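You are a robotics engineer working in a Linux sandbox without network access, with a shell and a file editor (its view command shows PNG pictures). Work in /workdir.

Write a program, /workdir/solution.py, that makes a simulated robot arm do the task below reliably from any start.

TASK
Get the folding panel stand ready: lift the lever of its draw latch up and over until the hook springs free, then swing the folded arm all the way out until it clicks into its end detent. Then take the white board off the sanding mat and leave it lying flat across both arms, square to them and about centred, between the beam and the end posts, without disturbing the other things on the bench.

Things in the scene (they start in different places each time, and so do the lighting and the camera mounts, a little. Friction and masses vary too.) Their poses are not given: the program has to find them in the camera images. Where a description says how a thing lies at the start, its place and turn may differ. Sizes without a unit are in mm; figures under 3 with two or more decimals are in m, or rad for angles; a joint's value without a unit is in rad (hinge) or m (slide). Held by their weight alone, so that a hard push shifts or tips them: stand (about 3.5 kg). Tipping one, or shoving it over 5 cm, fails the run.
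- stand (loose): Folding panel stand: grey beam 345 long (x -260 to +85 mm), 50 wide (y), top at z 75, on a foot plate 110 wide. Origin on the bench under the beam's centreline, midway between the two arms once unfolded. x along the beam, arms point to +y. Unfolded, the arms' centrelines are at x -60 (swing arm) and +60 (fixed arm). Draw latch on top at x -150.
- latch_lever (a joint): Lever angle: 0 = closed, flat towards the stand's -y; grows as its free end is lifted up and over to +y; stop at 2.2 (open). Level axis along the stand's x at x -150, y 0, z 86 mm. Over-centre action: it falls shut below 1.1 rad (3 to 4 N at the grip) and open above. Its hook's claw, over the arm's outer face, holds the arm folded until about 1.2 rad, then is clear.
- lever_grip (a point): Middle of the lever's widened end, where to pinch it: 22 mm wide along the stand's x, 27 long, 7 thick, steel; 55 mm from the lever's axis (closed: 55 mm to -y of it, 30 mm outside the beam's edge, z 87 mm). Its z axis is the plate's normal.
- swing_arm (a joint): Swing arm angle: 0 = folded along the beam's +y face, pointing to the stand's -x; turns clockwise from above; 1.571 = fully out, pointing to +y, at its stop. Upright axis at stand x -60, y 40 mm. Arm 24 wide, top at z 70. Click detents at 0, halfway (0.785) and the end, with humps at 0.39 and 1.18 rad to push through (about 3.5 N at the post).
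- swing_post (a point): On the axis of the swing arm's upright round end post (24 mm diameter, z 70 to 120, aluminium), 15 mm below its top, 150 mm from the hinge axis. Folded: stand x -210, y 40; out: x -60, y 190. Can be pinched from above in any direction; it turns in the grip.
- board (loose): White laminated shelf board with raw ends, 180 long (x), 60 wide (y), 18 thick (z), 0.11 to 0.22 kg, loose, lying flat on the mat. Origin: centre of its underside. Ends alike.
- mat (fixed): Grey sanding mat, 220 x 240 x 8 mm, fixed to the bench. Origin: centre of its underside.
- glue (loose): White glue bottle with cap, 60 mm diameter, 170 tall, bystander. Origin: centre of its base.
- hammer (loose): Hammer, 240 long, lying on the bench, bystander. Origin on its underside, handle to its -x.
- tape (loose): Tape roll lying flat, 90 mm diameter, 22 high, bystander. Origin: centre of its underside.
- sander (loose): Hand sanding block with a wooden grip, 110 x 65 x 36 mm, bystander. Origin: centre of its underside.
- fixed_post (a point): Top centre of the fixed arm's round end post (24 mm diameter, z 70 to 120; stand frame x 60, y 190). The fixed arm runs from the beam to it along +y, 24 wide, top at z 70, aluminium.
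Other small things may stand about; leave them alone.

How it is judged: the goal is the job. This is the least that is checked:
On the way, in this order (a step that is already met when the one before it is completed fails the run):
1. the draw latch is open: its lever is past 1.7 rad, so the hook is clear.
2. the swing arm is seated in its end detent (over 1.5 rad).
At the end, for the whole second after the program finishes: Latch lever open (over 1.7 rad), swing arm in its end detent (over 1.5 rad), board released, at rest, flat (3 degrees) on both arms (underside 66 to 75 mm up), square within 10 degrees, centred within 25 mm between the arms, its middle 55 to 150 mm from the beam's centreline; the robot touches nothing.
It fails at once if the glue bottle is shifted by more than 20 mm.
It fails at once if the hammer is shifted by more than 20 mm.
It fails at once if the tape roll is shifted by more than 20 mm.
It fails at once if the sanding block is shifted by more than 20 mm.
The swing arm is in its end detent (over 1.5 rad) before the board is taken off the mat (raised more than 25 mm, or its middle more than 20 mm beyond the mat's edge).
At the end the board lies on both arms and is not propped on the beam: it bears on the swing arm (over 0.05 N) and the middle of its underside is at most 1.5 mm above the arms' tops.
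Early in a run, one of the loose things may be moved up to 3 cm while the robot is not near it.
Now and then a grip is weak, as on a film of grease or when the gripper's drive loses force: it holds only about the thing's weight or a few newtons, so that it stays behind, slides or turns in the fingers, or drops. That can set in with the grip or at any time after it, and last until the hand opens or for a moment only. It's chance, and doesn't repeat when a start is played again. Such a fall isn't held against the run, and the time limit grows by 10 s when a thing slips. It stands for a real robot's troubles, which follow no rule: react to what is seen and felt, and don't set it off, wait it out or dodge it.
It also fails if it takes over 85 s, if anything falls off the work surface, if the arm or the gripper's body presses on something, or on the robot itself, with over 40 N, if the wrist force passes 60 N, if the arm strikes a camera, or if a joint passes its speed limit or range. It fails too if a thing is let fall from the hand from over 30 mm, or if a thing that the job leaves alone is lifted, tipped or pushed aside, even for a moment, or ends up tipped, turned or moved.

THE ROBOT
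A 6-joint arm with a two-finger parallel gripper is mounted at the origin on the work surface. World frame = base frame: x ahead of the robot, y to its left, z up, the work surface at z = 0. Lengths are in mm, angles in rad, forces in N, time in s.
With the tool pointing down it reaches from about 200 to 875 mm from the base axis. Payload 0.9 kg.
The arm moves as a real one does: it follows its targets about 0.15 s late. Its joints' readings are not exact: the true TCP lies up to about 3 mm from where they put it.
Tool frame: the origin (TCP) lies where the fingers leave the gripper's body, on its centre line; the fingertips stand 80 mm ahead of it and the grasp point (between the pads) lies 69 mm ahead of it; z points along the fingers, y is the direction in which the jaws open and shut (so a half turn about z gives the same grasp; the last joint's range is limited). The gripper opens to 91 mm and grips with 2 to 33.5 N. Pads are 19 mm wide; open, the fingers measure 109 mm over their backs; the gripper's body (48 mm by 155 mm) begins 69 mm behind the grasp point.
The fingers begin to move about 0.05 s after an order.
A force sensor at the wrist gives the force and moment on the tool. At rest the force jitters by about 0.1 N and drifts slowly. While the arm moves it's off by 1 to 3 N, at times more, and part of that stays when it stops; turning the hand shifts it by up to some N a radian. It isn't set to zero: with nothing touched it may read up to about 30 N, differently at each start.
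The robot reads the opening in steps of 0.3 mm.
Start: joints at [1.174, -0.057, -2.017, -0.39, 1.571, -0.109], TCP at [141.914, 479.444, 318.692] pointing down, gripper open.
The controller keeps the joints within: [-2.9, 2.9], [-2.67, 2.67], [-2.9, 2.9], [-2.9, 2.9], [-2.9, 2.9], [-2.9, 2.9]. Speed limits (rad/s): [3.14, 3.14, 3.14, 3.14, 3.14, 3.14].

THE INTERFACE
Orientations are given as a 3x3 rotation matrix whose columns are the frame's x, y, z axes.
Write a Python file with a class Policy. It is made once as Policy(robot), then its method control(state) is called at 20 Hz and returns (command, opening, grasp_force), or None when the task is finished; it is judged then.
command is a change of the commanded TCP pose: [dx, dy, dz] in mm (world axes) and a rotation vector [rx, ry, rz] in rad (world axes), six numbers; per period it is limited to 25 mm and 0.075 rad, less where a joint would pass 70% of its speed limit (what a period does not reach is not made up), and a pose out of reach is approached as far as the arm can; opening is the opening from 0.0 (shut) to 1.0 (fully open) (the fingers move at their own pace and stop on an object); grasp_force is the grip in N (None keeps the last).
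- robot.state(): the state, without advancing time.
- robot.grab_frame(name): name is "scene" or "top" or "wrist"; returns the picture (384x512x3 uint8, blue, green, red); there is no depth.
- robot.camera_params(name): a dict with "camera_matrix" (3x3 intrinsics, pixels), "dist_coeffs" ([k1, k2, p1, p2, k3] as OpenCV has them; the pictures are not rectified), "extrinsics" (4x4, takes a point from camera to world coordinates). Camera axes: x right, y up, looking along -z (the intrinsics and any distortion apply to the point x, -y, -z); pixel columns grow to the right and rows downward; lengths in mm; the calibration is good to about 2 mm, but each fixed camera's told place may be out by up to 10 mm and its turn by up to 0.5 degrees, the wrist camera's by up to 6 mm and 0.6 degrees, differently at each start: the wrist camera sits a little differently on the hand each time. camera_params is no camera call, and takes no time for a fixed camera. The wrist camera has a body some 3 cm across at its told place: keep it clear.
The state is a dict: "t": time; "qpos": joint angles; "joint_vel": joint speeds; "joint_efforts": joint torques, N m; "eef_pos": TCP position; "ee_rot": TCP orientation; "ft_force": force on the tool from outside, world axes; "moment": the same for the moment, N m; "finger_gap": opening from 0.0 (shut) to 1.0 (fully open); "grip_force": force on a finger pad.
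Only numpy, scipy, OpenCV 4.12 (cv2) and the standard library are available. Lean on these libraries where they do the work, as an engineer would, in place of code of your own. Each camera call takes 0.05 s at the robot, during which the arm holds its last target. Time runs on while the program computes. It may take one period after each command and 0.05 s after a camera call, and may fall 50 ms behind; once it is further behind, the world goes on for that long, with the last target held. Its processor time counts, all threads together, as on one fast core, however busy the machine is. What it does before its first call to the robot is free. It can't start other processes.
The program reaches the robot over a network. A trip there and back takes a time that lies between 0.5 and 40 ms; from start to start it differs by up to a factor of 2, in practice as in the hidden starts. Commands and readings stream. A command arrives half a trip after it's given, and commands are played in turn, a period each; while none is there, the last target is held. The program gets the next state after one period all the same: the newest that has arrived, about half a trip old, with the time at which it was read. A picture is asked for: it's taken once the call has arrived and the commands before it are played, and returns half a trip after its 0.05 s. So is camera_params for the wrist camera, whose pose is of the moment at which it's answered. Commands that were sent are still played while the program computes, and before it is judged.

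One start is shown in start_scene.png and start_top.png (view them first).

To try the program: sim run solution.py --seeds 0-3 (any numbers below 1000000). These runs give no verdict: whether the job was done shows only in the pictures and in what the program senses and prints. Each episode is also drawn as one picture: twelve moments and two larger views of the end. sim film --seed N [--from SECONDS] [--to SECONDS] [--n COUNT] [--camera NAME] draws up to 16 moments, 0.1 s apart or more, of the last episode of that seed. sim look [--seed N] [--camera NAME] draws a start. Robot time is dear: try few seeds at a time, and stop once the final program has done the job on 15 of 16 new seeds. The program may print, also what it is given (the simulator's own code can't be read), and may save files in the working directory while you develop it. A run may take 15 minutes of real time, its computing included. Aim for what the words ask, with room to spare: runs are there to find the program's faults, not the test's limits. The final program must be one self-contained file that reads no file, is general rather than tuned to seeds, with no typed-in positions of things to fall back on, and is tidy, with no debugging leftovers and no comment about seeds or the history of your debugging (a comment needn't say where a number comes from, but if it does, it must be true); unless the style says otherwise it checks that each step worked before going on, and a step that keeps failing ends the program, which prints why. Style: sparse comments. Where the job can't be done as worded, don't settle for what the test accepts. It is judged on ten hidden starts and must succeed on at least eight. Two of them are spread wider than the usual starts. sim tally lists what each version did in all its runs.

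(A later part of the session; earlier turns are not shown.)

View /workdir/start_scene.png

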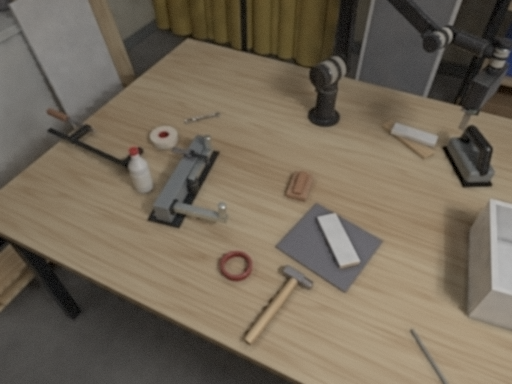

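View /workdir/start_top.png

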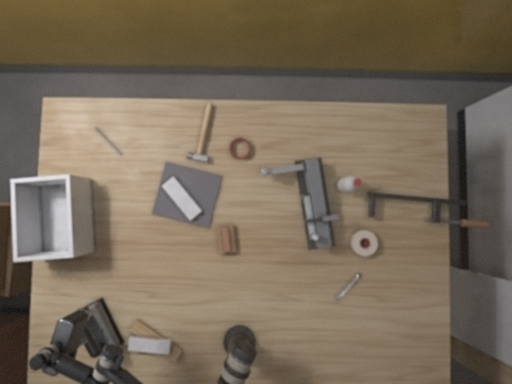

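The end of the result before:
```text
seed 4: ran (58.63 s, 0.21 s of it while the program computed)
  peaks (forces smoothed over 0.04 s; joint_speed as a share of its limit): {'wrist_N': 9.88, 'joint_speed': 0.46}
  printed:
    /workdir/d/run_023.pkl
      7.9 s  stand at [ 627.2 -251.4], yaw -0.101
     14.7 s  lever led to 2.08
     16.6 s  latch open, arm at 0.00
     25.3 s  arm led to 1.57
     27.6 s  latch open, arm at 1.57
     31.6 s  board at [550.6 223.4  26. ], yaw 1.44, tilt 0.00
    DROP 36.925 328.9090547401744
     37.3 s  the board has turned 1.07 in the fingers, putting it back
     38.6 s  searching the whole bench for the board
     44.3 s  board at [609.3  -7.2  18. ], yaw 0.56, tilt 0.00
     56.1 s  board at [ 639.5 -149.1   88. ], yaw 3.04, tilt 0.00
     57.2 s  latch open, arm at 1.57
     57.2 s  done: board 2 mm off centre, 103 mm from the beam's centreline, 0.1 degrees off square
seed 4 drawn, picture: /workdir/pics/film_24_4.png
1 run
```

```bash
cd /workdir; sim run solution.py --seeds 100-107 | grep -v "led to\|drawn"
```

```text
seed 100: ran (53.88 s, 0.36 s of it while the program computed)
  peaks (forces smoothed over 0.04 s; joint_speed as a share of its limit): {'wrist_N': 10.81, 'joint_speed': 0.47}
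  printed:
      8.0 s  the pictures of the stand disagree by 20.2 mm
     12.7 s  stand at [ 595.9 -258.3], yaw 0.051
     24.4 s  latch open, arm at 0.00
     35.3 s  latch open, arm at 1.57
     39.4 s  board at [480.3 398.9  26. ], yaw 1.81, tilt 0.00
     51.4 s  board at [ 589.  -154.8   88. ], yaw 0.05, tilt 0.00
     52.5 s  latch open, arm at 1.57
     52.5 s  done: board -1 mm off centre, 104 mm from the beam's centreline, 0.1 degrees off square
seed 101: ran (44.2 s, 0.21 s of it while the program computed)
  peaks (forces smoothed over 0.04 s; joint_speed as a share of its limit): {'wrist_N': 10.01, 'joint_speed': 0.46}
  printed:
      8.1 s  stand at [ 609.1 -281.5], yaw 0.127
     16.9 s  latch open, arm at 0.00
     27.8 s  latch open, arm at 1.57
     30.1 s  board at [481.6 306.   26. ], yaw 0.25, tilt 0.00
     41.7 s  board at [ 597.4 -179.7   88. ], yaw 0.14, tilt 0.00
     42.8 s  latch open, arm at 1.57
     42.8 s  done: board 2 mm off centre, 101 mm from the beam's centreline, 0.2 degrees off square
seed 102: ran (43.42 s, 0.18 s of it while the program computed)
  peaks (forces smoothed over 0.04 s; joint_speed as a share of its limit): {'wrist_N': 12.06, 'joint_speed': 0.45}
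  printed:
      8.0 s  stand at [ 630.6 -225. ], yaw -0.007
     16.7 s  latch open, arm at 0.00
     27.7 s  latch open, arm at 1.57
     29.6 s  board at [487.2 219.   26. ], yaw 2.68, tilt 0.00
     40.9 s  board at [ 633.1 -122.4   88. ], yaw -0.00, tilt 0.00
     42.0 s  latch open, arm at 1.57
     42.0 s  done: board 2 mm off centre, 102 mm from the beam's centreline, 0.0 degrees off square
seed 103: ran (44.81 s, 0.23 s of it while the program computed)
  peaks (forces smoothed over 0.04 s; joint_speed as a share of its limit): {'wrist_N': 11.16, 'joint_speed': 0.46}
  printed:
      8.0 s  stand at [ 582.4 -308.9], yaw 0.137
     16.9 s  latch open, arm at 0.00
     27.8 s  latch open, arm at 1.57
     30.9 s  board at [562.3 218.8  26. ], yaw 1.00, tilt 0.00
     42.3 s  board at [ 568.2 -206.2   88. ], yaw 0.13, tilt 0.00
     43.4 s  latch open, arm at 1.57
     43.4 s  done: board 1 mm off centre, 103 mm from the beam's centreline, -0.1 degrees off square
seed 104: ran (53.01 s, 0.34 s of it while the program computed)
  peaks (forces smoothed over 0.04 s; joint_speed as a share of its limit): {'wrist_N': 11.11, 'joint_speed': 0.45}
  printed:
      7.7 s  the pictures of the stand disagree by 21.8 mm
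     12.3 s  stand at [ 594.3 -203.1], yaw -0.087
     24.1 s  latch open, arm at 0.01
     35.0 s  latch open, arm at 1.57
     38.9 s  board at [597.5 317.3  26. ], yaw 1.57, tilt 0.00
     50.5 s  board at [ 602.6 -100.1   88. ], yaw 3.05, tilt 0.00
     51.6 s  latch open, arm at 1.57
     51.6 s  done: board -1 mm off centre, 104 mm from the beam's centreline, -0.0 degrees off square
seed 105: ran (43.5 s, 0.12 s of it while the program computed)
  peaks (forces smoothed over 0.04 s; joint_speed as a share of its limit): {'wrist_N': 9.62, 'joint_speed': 0.45}
  printed:
      7.7 s  stand at [641.5 -91.8], yaw 0.092
     16.4 s  latch open, arm at 0.00
     27.4 s  latch open, arm at 1.57
     29.8 s  board at [501.4 357.1  26. ], yaw 0.25, tilt 0.00
     41.0 s  board at [635.7  10.5  88. ], yaw 0.10, tilt 0.00
     42.1 s  latch open, arm at 1.57
     42.1 s  done: board 3 mm off centre, 102 mm from the beam's centreline, 0.2 degrees off square
seed 106: ran (45.1 s, 0.4 s of it while the program computed)
  peaks (forces smoothed over 0.04 s; joint_speed as a share of its limit): {'wrist_N': 10.38, 'joint_speed': 0.46}
  printed:
      7.6 s  stand at [ 629.9 -176.1], yaw 0.109
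     16.4 s  latch open, arm at 0.00
     27.5 s  latch open, arm at 1.57
     31.1 s  board at [418.1 323.4  26. ], yaw 1.41, tilt 0.00
     42.5 s  board at [621.5 -72.9  88. ], yaw 0.09, tilt 0.00
     43.7 s  latch open, arm at 1.57
     43.7 s  done: board 3 mm off centre, 101 mm from the beam's centreline, -0.1 degrees off square
seed 107: ran (51.79 s, 0.38 s of it while the program computed)
  peaks (forces smoothed over 0.04 s; joint_speed as a share of its limit): {'wrist_N': 10.62, 'joint_speed': 0.47}
  printed:
      8.0 s  the pictures of the stand disagree by 22.6 mm
     12.6 s  stand at [ 560.2 -308. ], yaw 0.016
     24.4 s  latch open, arm at 0.00
     35.3 s  latch open, arm at 1.57
     37.7 s  board at [420.1 278.4  26. ], yaw 0.15, tilt 0.00
     49.3 s  board at [ 561.4 -205.7   88. ], yaw 0.03, tilt 0.00
     50.4 s  latch open, arm at 1.55
     50.4 s  done: board 3 mm off centre, 102 mm from the beam's centreline, 0.4 degrees off square
8 run
```

```bash
cd /workdir; sim run solution.py --seeds 108-115 | grep -v "led to 2.08\|led to 1.57\|drawn"; python3 - <<'E'
import cv2,glob,numpy as np
I=[]
for s in range(100,116):
    f=sorted(glob.glob(f'pics/film_*_{s}.png'))[-1]; im=cv2.imread(f); 
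    a=cv2.resize(im[0:225,0:300],(400,300)); b=cv2.resize(im[450:675,900:1200],(400,300)); c=cv2.resize(im[675:,:600],(400,300))
    cv2.putText(c,str(s),(330,25),0,.8,(0,255,255),2); I.append(np.hstack([a,b,c]))
cv2.imwrite('m.png',np.vstack([np.hstack(I[i:i+2]) for i in range(0,8,2)])); cv2.imwrite('m2.png',np.vstack([np.hstack(I[i:i+2]) for i in range(8,16,2)]))
E
```

View /workdir/m.png

View /workdir/m2.png

```text
seed 108: ran (43.78 s, 0.19 s of it while the program computed)
  peaks (forces smoothed over 0.04 s; joint_speed as a share of its limit): {'wrist_N': 10.93, 'joint_speed': 0.46}
  printed:
      8.0 s  stand at [ 601.6 -256.5], yaw 0.010
     16.8 s  latch open, arm at 0.00
     27.7 s  latch open, arm at 1.55
     29.8 s  board at [414.  273.7  26. ], yaw 2.53, tilt 0.00
     41.3 s  board at [ 603.  -153.2   88. ], yaw 0.01, tilt 0.00
     42.4 s  latch open, arm at 1.55
     42.4 s  done: board 3 mm off centre, 103 mm from the beam's centreline, -0.0 degrees off square
seed 109: ran (52.59 s, 0.34 s of it while the program computed)
  peaks (forces smoothed over 0.04 s; joint_speed as a share of its limit): {'wrist_N': 9.97, 'joint_speed': 0.46}
  printed:
      7.9 s  the pictures of the stand disagree by 14.9 mm
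     12.5 s  stand at [ 625.1 -186.9], yaw -0.000
     24.3 s  latch open, arm at 0.00
     35.2 s  latch open, arm at 1.57
     38.8 s  board at [460.2 244.1  26. ], yaw 1.29, tilt 0.00
     50.1 s  board at [625.3 -84.   88. ], yaw -0.01, tilt 0.00
     51.2 s  latch open, arm at 1.55
     51.2 s  done: board -0 mm off centre, 103 mm from the beam's centreline, 0.1 degrees off square
seed 110: ran (53.4 s, 0.28 s of it while the program computed)
  peaks (forces smoothed over 0.04 s; joint_speed as a share of its limit): {'wrist_N': 10.46, 'joint_speed': 0.45}
  printed:
      7.5 s  the pictures of the stand disagree by 18.9 mm
     12.2 s  stand at [657.2 -77.9], yaw 0.082
     23.9 s  latch open, arm at 0.01
     34.8 s  latch open, arm at 1.57
     39.0 s  board at [537.7 303.8  26. ], yaw 1.94, tilt 0.00
     50.9 s  board at [647.4  24.5  88. ], yaw 0.08, tilt 0.00
     52.0 s  latch open, arm at 1.57
     52.0 s  done: board -2 mm off centre, 103 mm from the beam's centreline, 0.1 degrees off square
seed 111: ran (43.88 s, 0.25 s of it while the program computed)
  peaks (forces smoothed over 0.04 s; joint_speed as a share of its limit): {'wrist_N': 11.0, 'joint_speed': 0.46}
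  printed:
      7.9 s  stand at [ 590.8 -214.8], yaw -0.099
     16.8 s  latch open, arm at 0.00
     27.7 s  latch open, arm at 1.55
     29.8 s  board at [439.6 326.4  26. ], yaw 2.28, tilt 0.00
     41.4 s  board at [ 604.6 -113.4   88. ], yaw 3.04, tilt 0.00
     42.5 s  latch open, arm at 1.55
     42.5 s  done: board 1 mm off centre, 103 mm from the beam's centreline, 0.4 degrees off square
seed 112: ran (51.08 s, 0.31 s of it while the program computed)
  peaks (forces smoothed over 0.04 s; joint_speed as a share of its limit): {'wrist_N': 12.65, 'joint_speed': 0.46}
  printed:
      7.7 s  the pictures of the stand disagree by 13.8 mm
     12.3 s  stand at [ 619.4 -126.5], yaw -0.130
     24.0 s  latch open, arm at 0.00
     34.9 s  latch open, arm at 1.55
     37.1 s  board at [357.  334.3  26. ], yaw 2.98, tilt 0.00
     48.6 s  board at [635.9 -25.4  88. ], yaw 3.02, tilt 0.00
     49.7 s  latch open, arm at 1.57
     49.7 s  done: board 3 mm off centre, 103 mm from the beam's centreline, 0.1 degrees off square
seed 113: ran (45.98 s, 0.22 s of it while the program computed)
  peaks (forces smoothed over 0.04 s; joint_speed as a share of its limit): {'wrist_N': 9.43, 'joint_speed': 0.45}
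  printed:
      8.1 s  stand at [ 656.6 -294.3], yaw 0.130
     17.0 s  latch open, arm at 0.00
     27.9 s  latch open, arm at 1.57
     31.7 s  board at [414.2 284.5  26. ], yaw 1.53, tilt 0.00
     43.5 s  board at [ 642.6 -191.7   88. ], yaw 0.13, tilt 0.00
     44.6 s  latch open, arm at 1.57
     44.6 s  done: board 1 mm off centre, 104 mm from the beam's centreline, 0.1 degrees off square
seed 114: ran (43.98 s, 0.17 s of it while the program computed)
  peaks (forces smoothed over 0.04 s; joint_speed as a share of its limit): {'wrist_N': 12.04, 'joint_speed': 0.54}
  printed:
      8.2 s  stand at [ 524.1 -364.2], yaw 0.176
     17.0 s  latch open, arm at 0.01
     27.9 s  latch open, arm at 1.57
     30.0 s  board at [475.7 182.4  26. ], yaw 3.01, tilt 0.00
     41.5 s  board at [ 510.2 -263.2   88. ], yaw 0.18, tilt 0.00
     42.6 s  latch open, arm at 1.55
     42.6 s  done: board 3 mm off centre, 101 mm from the beam's centreline, 0.2 degrees off square
seed 115: ran (52.83 s, 0.38 s of it while the program computed)
  peaks (forces smoothed over 0.04 s; joint_speed as a share of its limit): {'wrist_N': 9.14, 'joint_speed': 0.46}
  printed:
      8.0 s  the pictures of the stand disagree by 18.6 mm
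     12.7 s  stand at [ 629.7 -258.6], yaw 0.225
     24.5 s  latch open, arm at 0.00
     35.4 s  latch open, arm at 1.57
     39.0 s  board at [409.8 222.6  26. ], yaw 1.42, tilt 0.00
     50.3 s  board at [ 606.5 -157.3   88. ], yaw 0.22, tilt 0.00
     51.5 s  latch open, arm at 1.54
     51.5 s  done: board -1 mm off centre, 103 mm from the beam's centreline, 0.3 degrees off square
8 run
```

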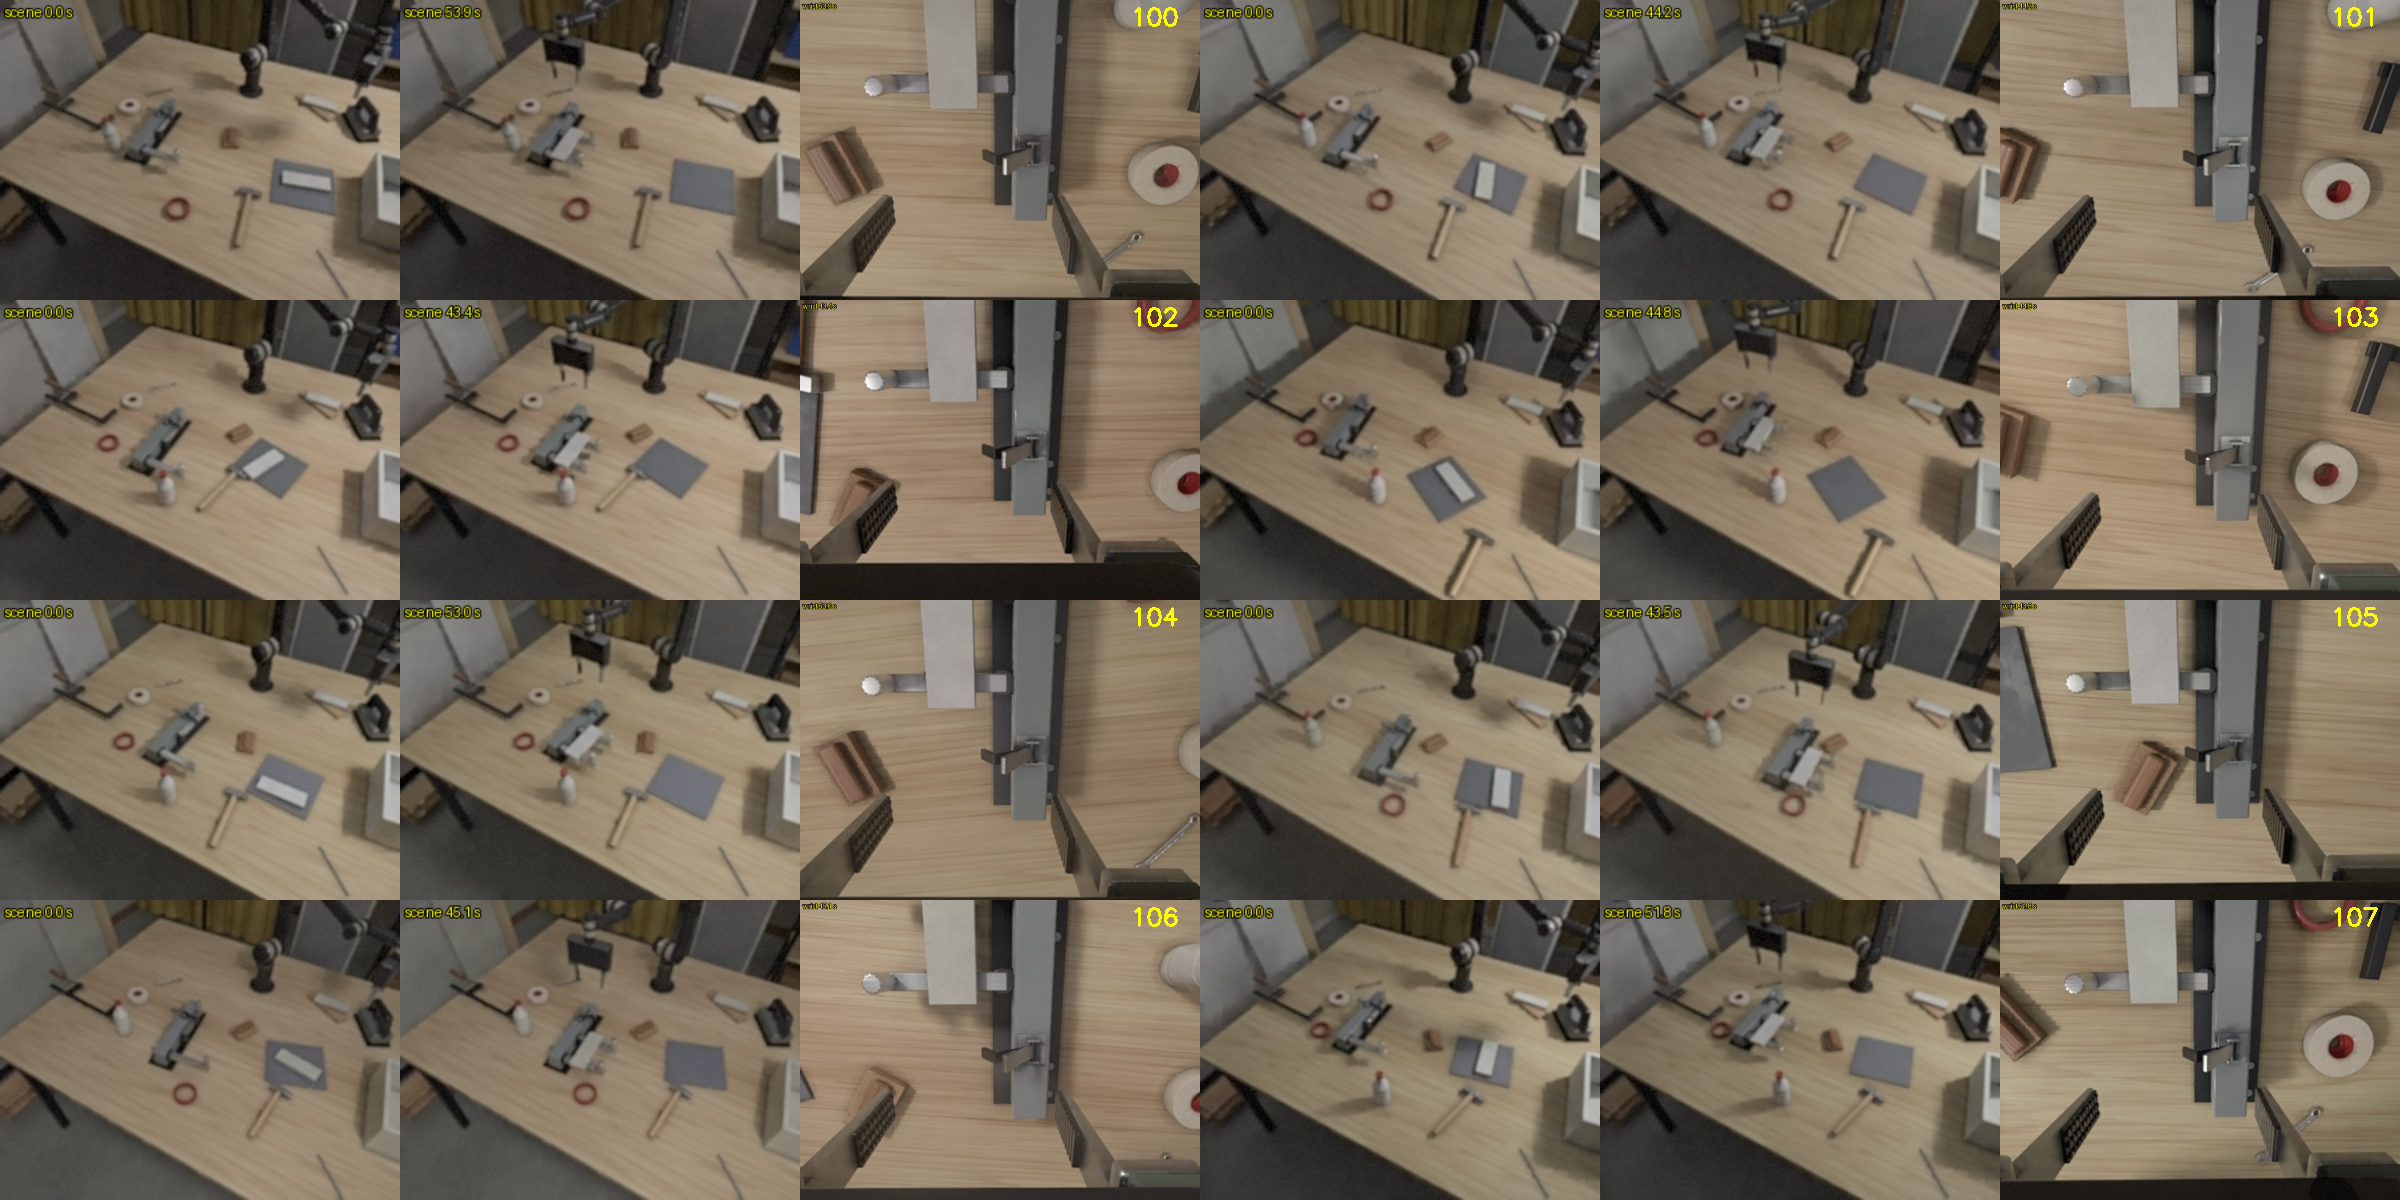

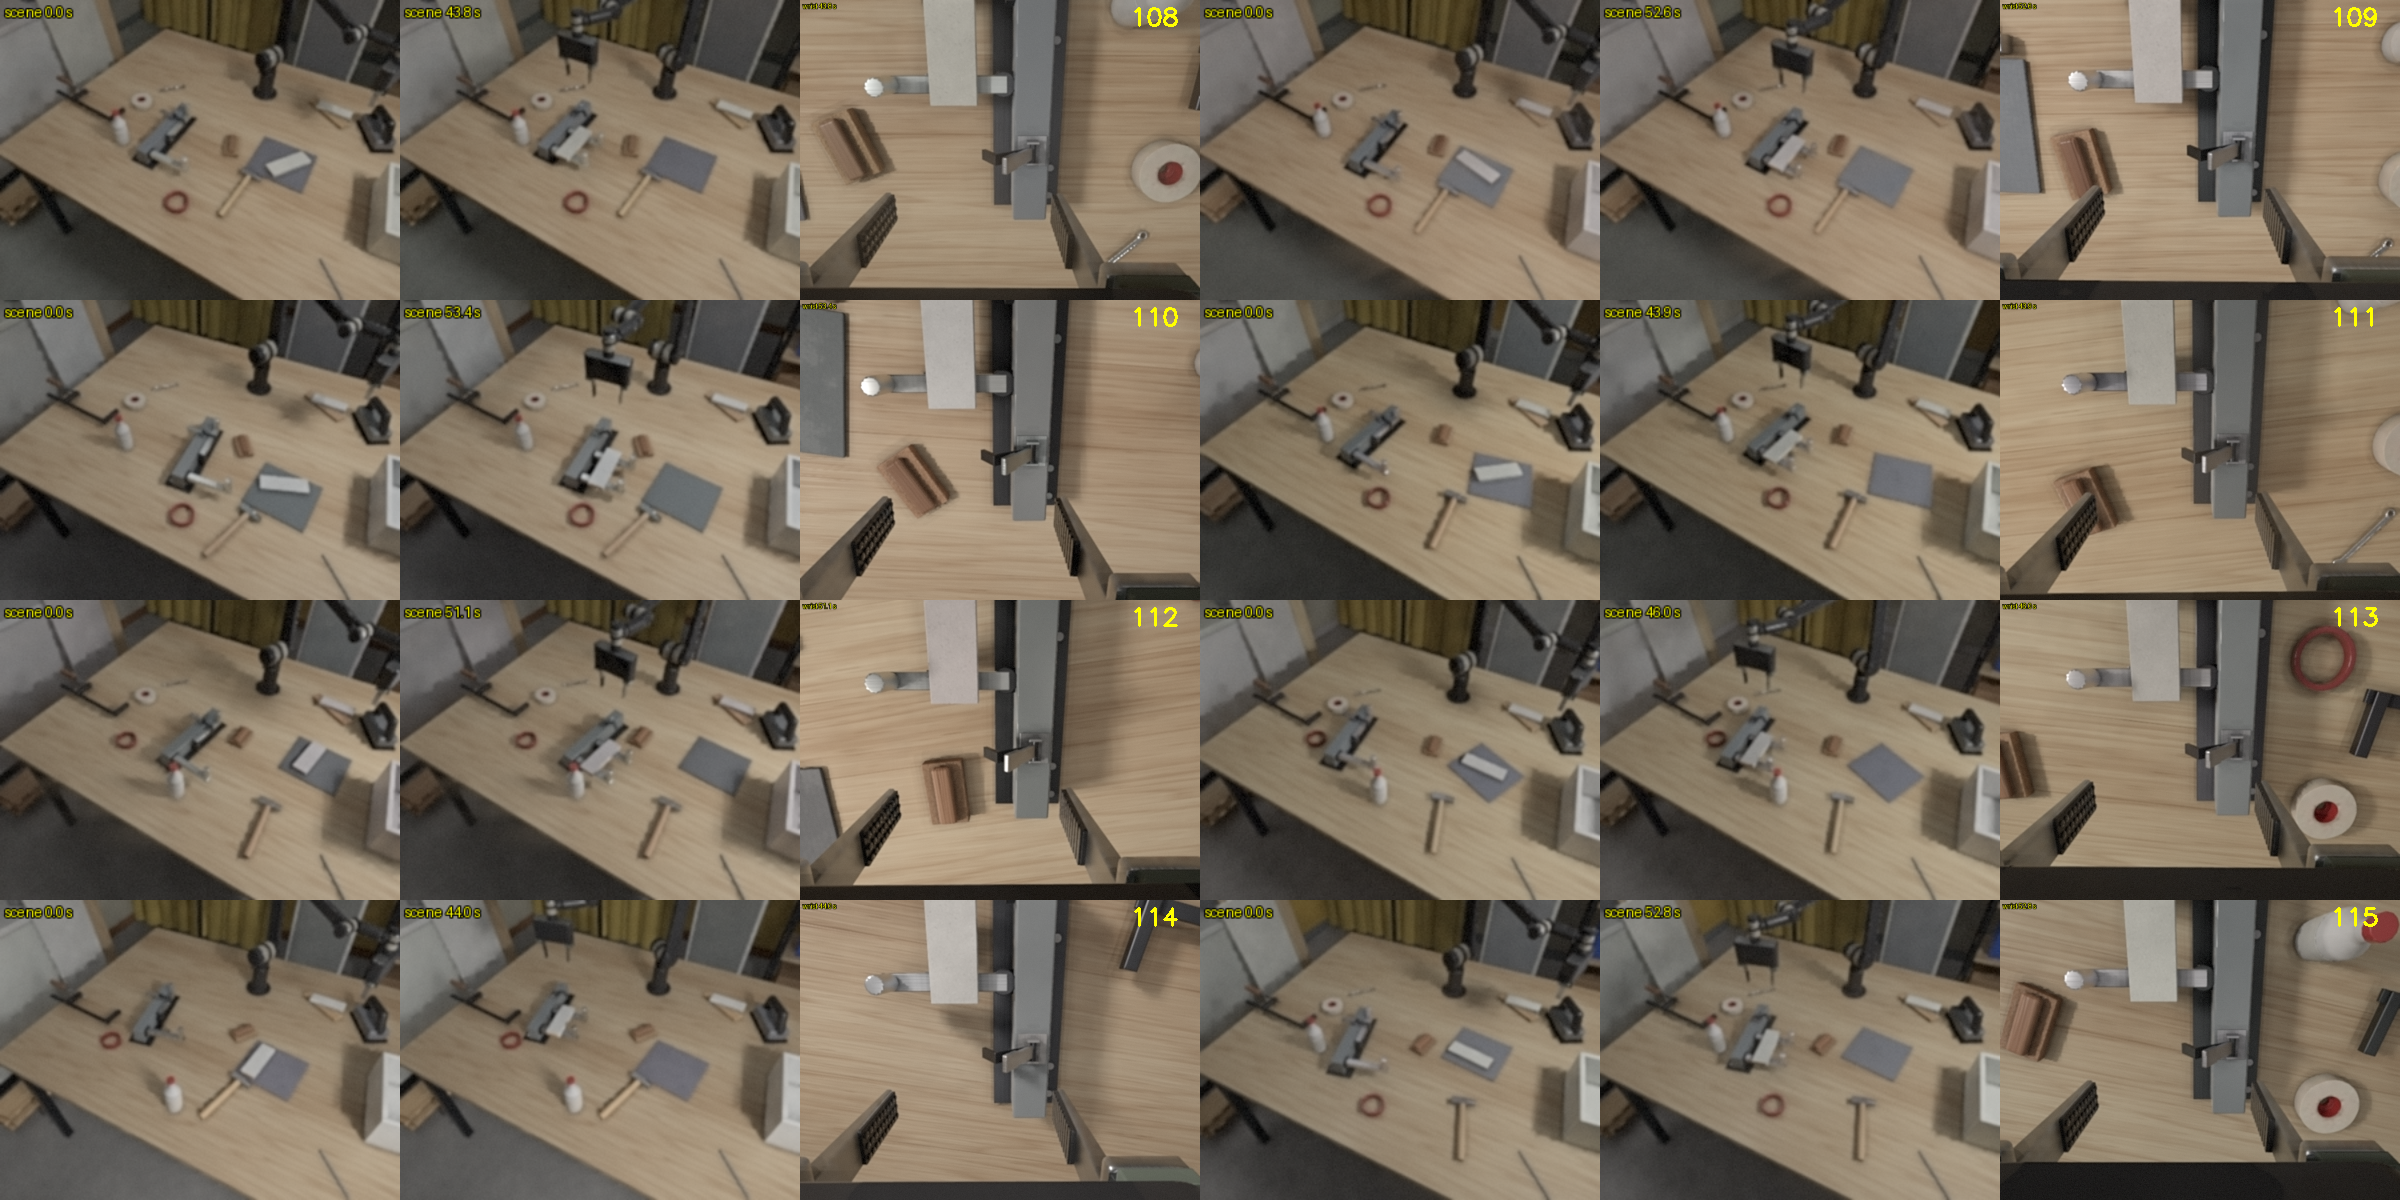

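```bash
cd /workdir; sim tally | tail -30; grep -nE "open\(|pickle|seed|DROP" solution.py; wc -l solution.py
```

```text
version 1, dev/explore.py: 1 runs, on seeds 0; peak wrist force 1 N, highest fall 0 mm, largest shift of a thing to be left alone 0 mm
version 2, dev/logged.py: 1 runs, on seeds 0; peak wrist force 11 N, highest fall 0 mm, largest shift of a thing to be left alone 0 mm
version 3, dev/logged.py: 3 runs, on seeds 1-3; peak wrist force 12 N, highest fall 0 mm, largest shift of a thing to be left alone 0 mm
version 4, dev/logged.py: 1 runs, on seeds 4; peak wrist force 61 N, highest fall 146 mm, largest shift of a thing to be left alone 0 mm
version 5, dev/logged.py: 6 runs, on seeds 5-10; peak wrist force 14 N, highest fall 0 mm, largest shift of a thing to be left alone 0 mm
version 6, dev/logged.py: 2 runs, on seeds 5,7; peak wrist force 11 N, highest fall 11 mm, largest shift of a thing to be left alone 0 mm
version 7, dev/logged.py: 2 runs, on seeds 6,9; peak wrist force 12 N, highest fall 0 mm, largest shift of a thing to be left alone 0 mm
version 8, dev/logged.py: 4 runs, on seeds 11-14; peak wrist force 11 N, highest fall 156 mm, largest shift of a thing to be left alone 0 mm
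version 9, dev/logged.py: 2 runs, on seeds 15-16; peak wrist force 9 N, highest fall 0 mm, largest shift of a thing to be left alone 0 mm
version 10, dev/logged.py: 1 runs, on seeds 14; peak wrist force 10 N, highest fall 96 mm, largest shift of a thing to be left alone 0 mm
version 11, dev/logged.py: 1 runs, on seeds 4; peak wrist force 10 N, highest fall 147 mm, largest shift of a thing to be left alone 0 mm
version 12, solution.py as it stands: 16 runs, on seeds 100-115; peak wrist force 13 N, highest fall 0 mm, largest shift of a thing to be left alone 0 mm
946 solution.py
```

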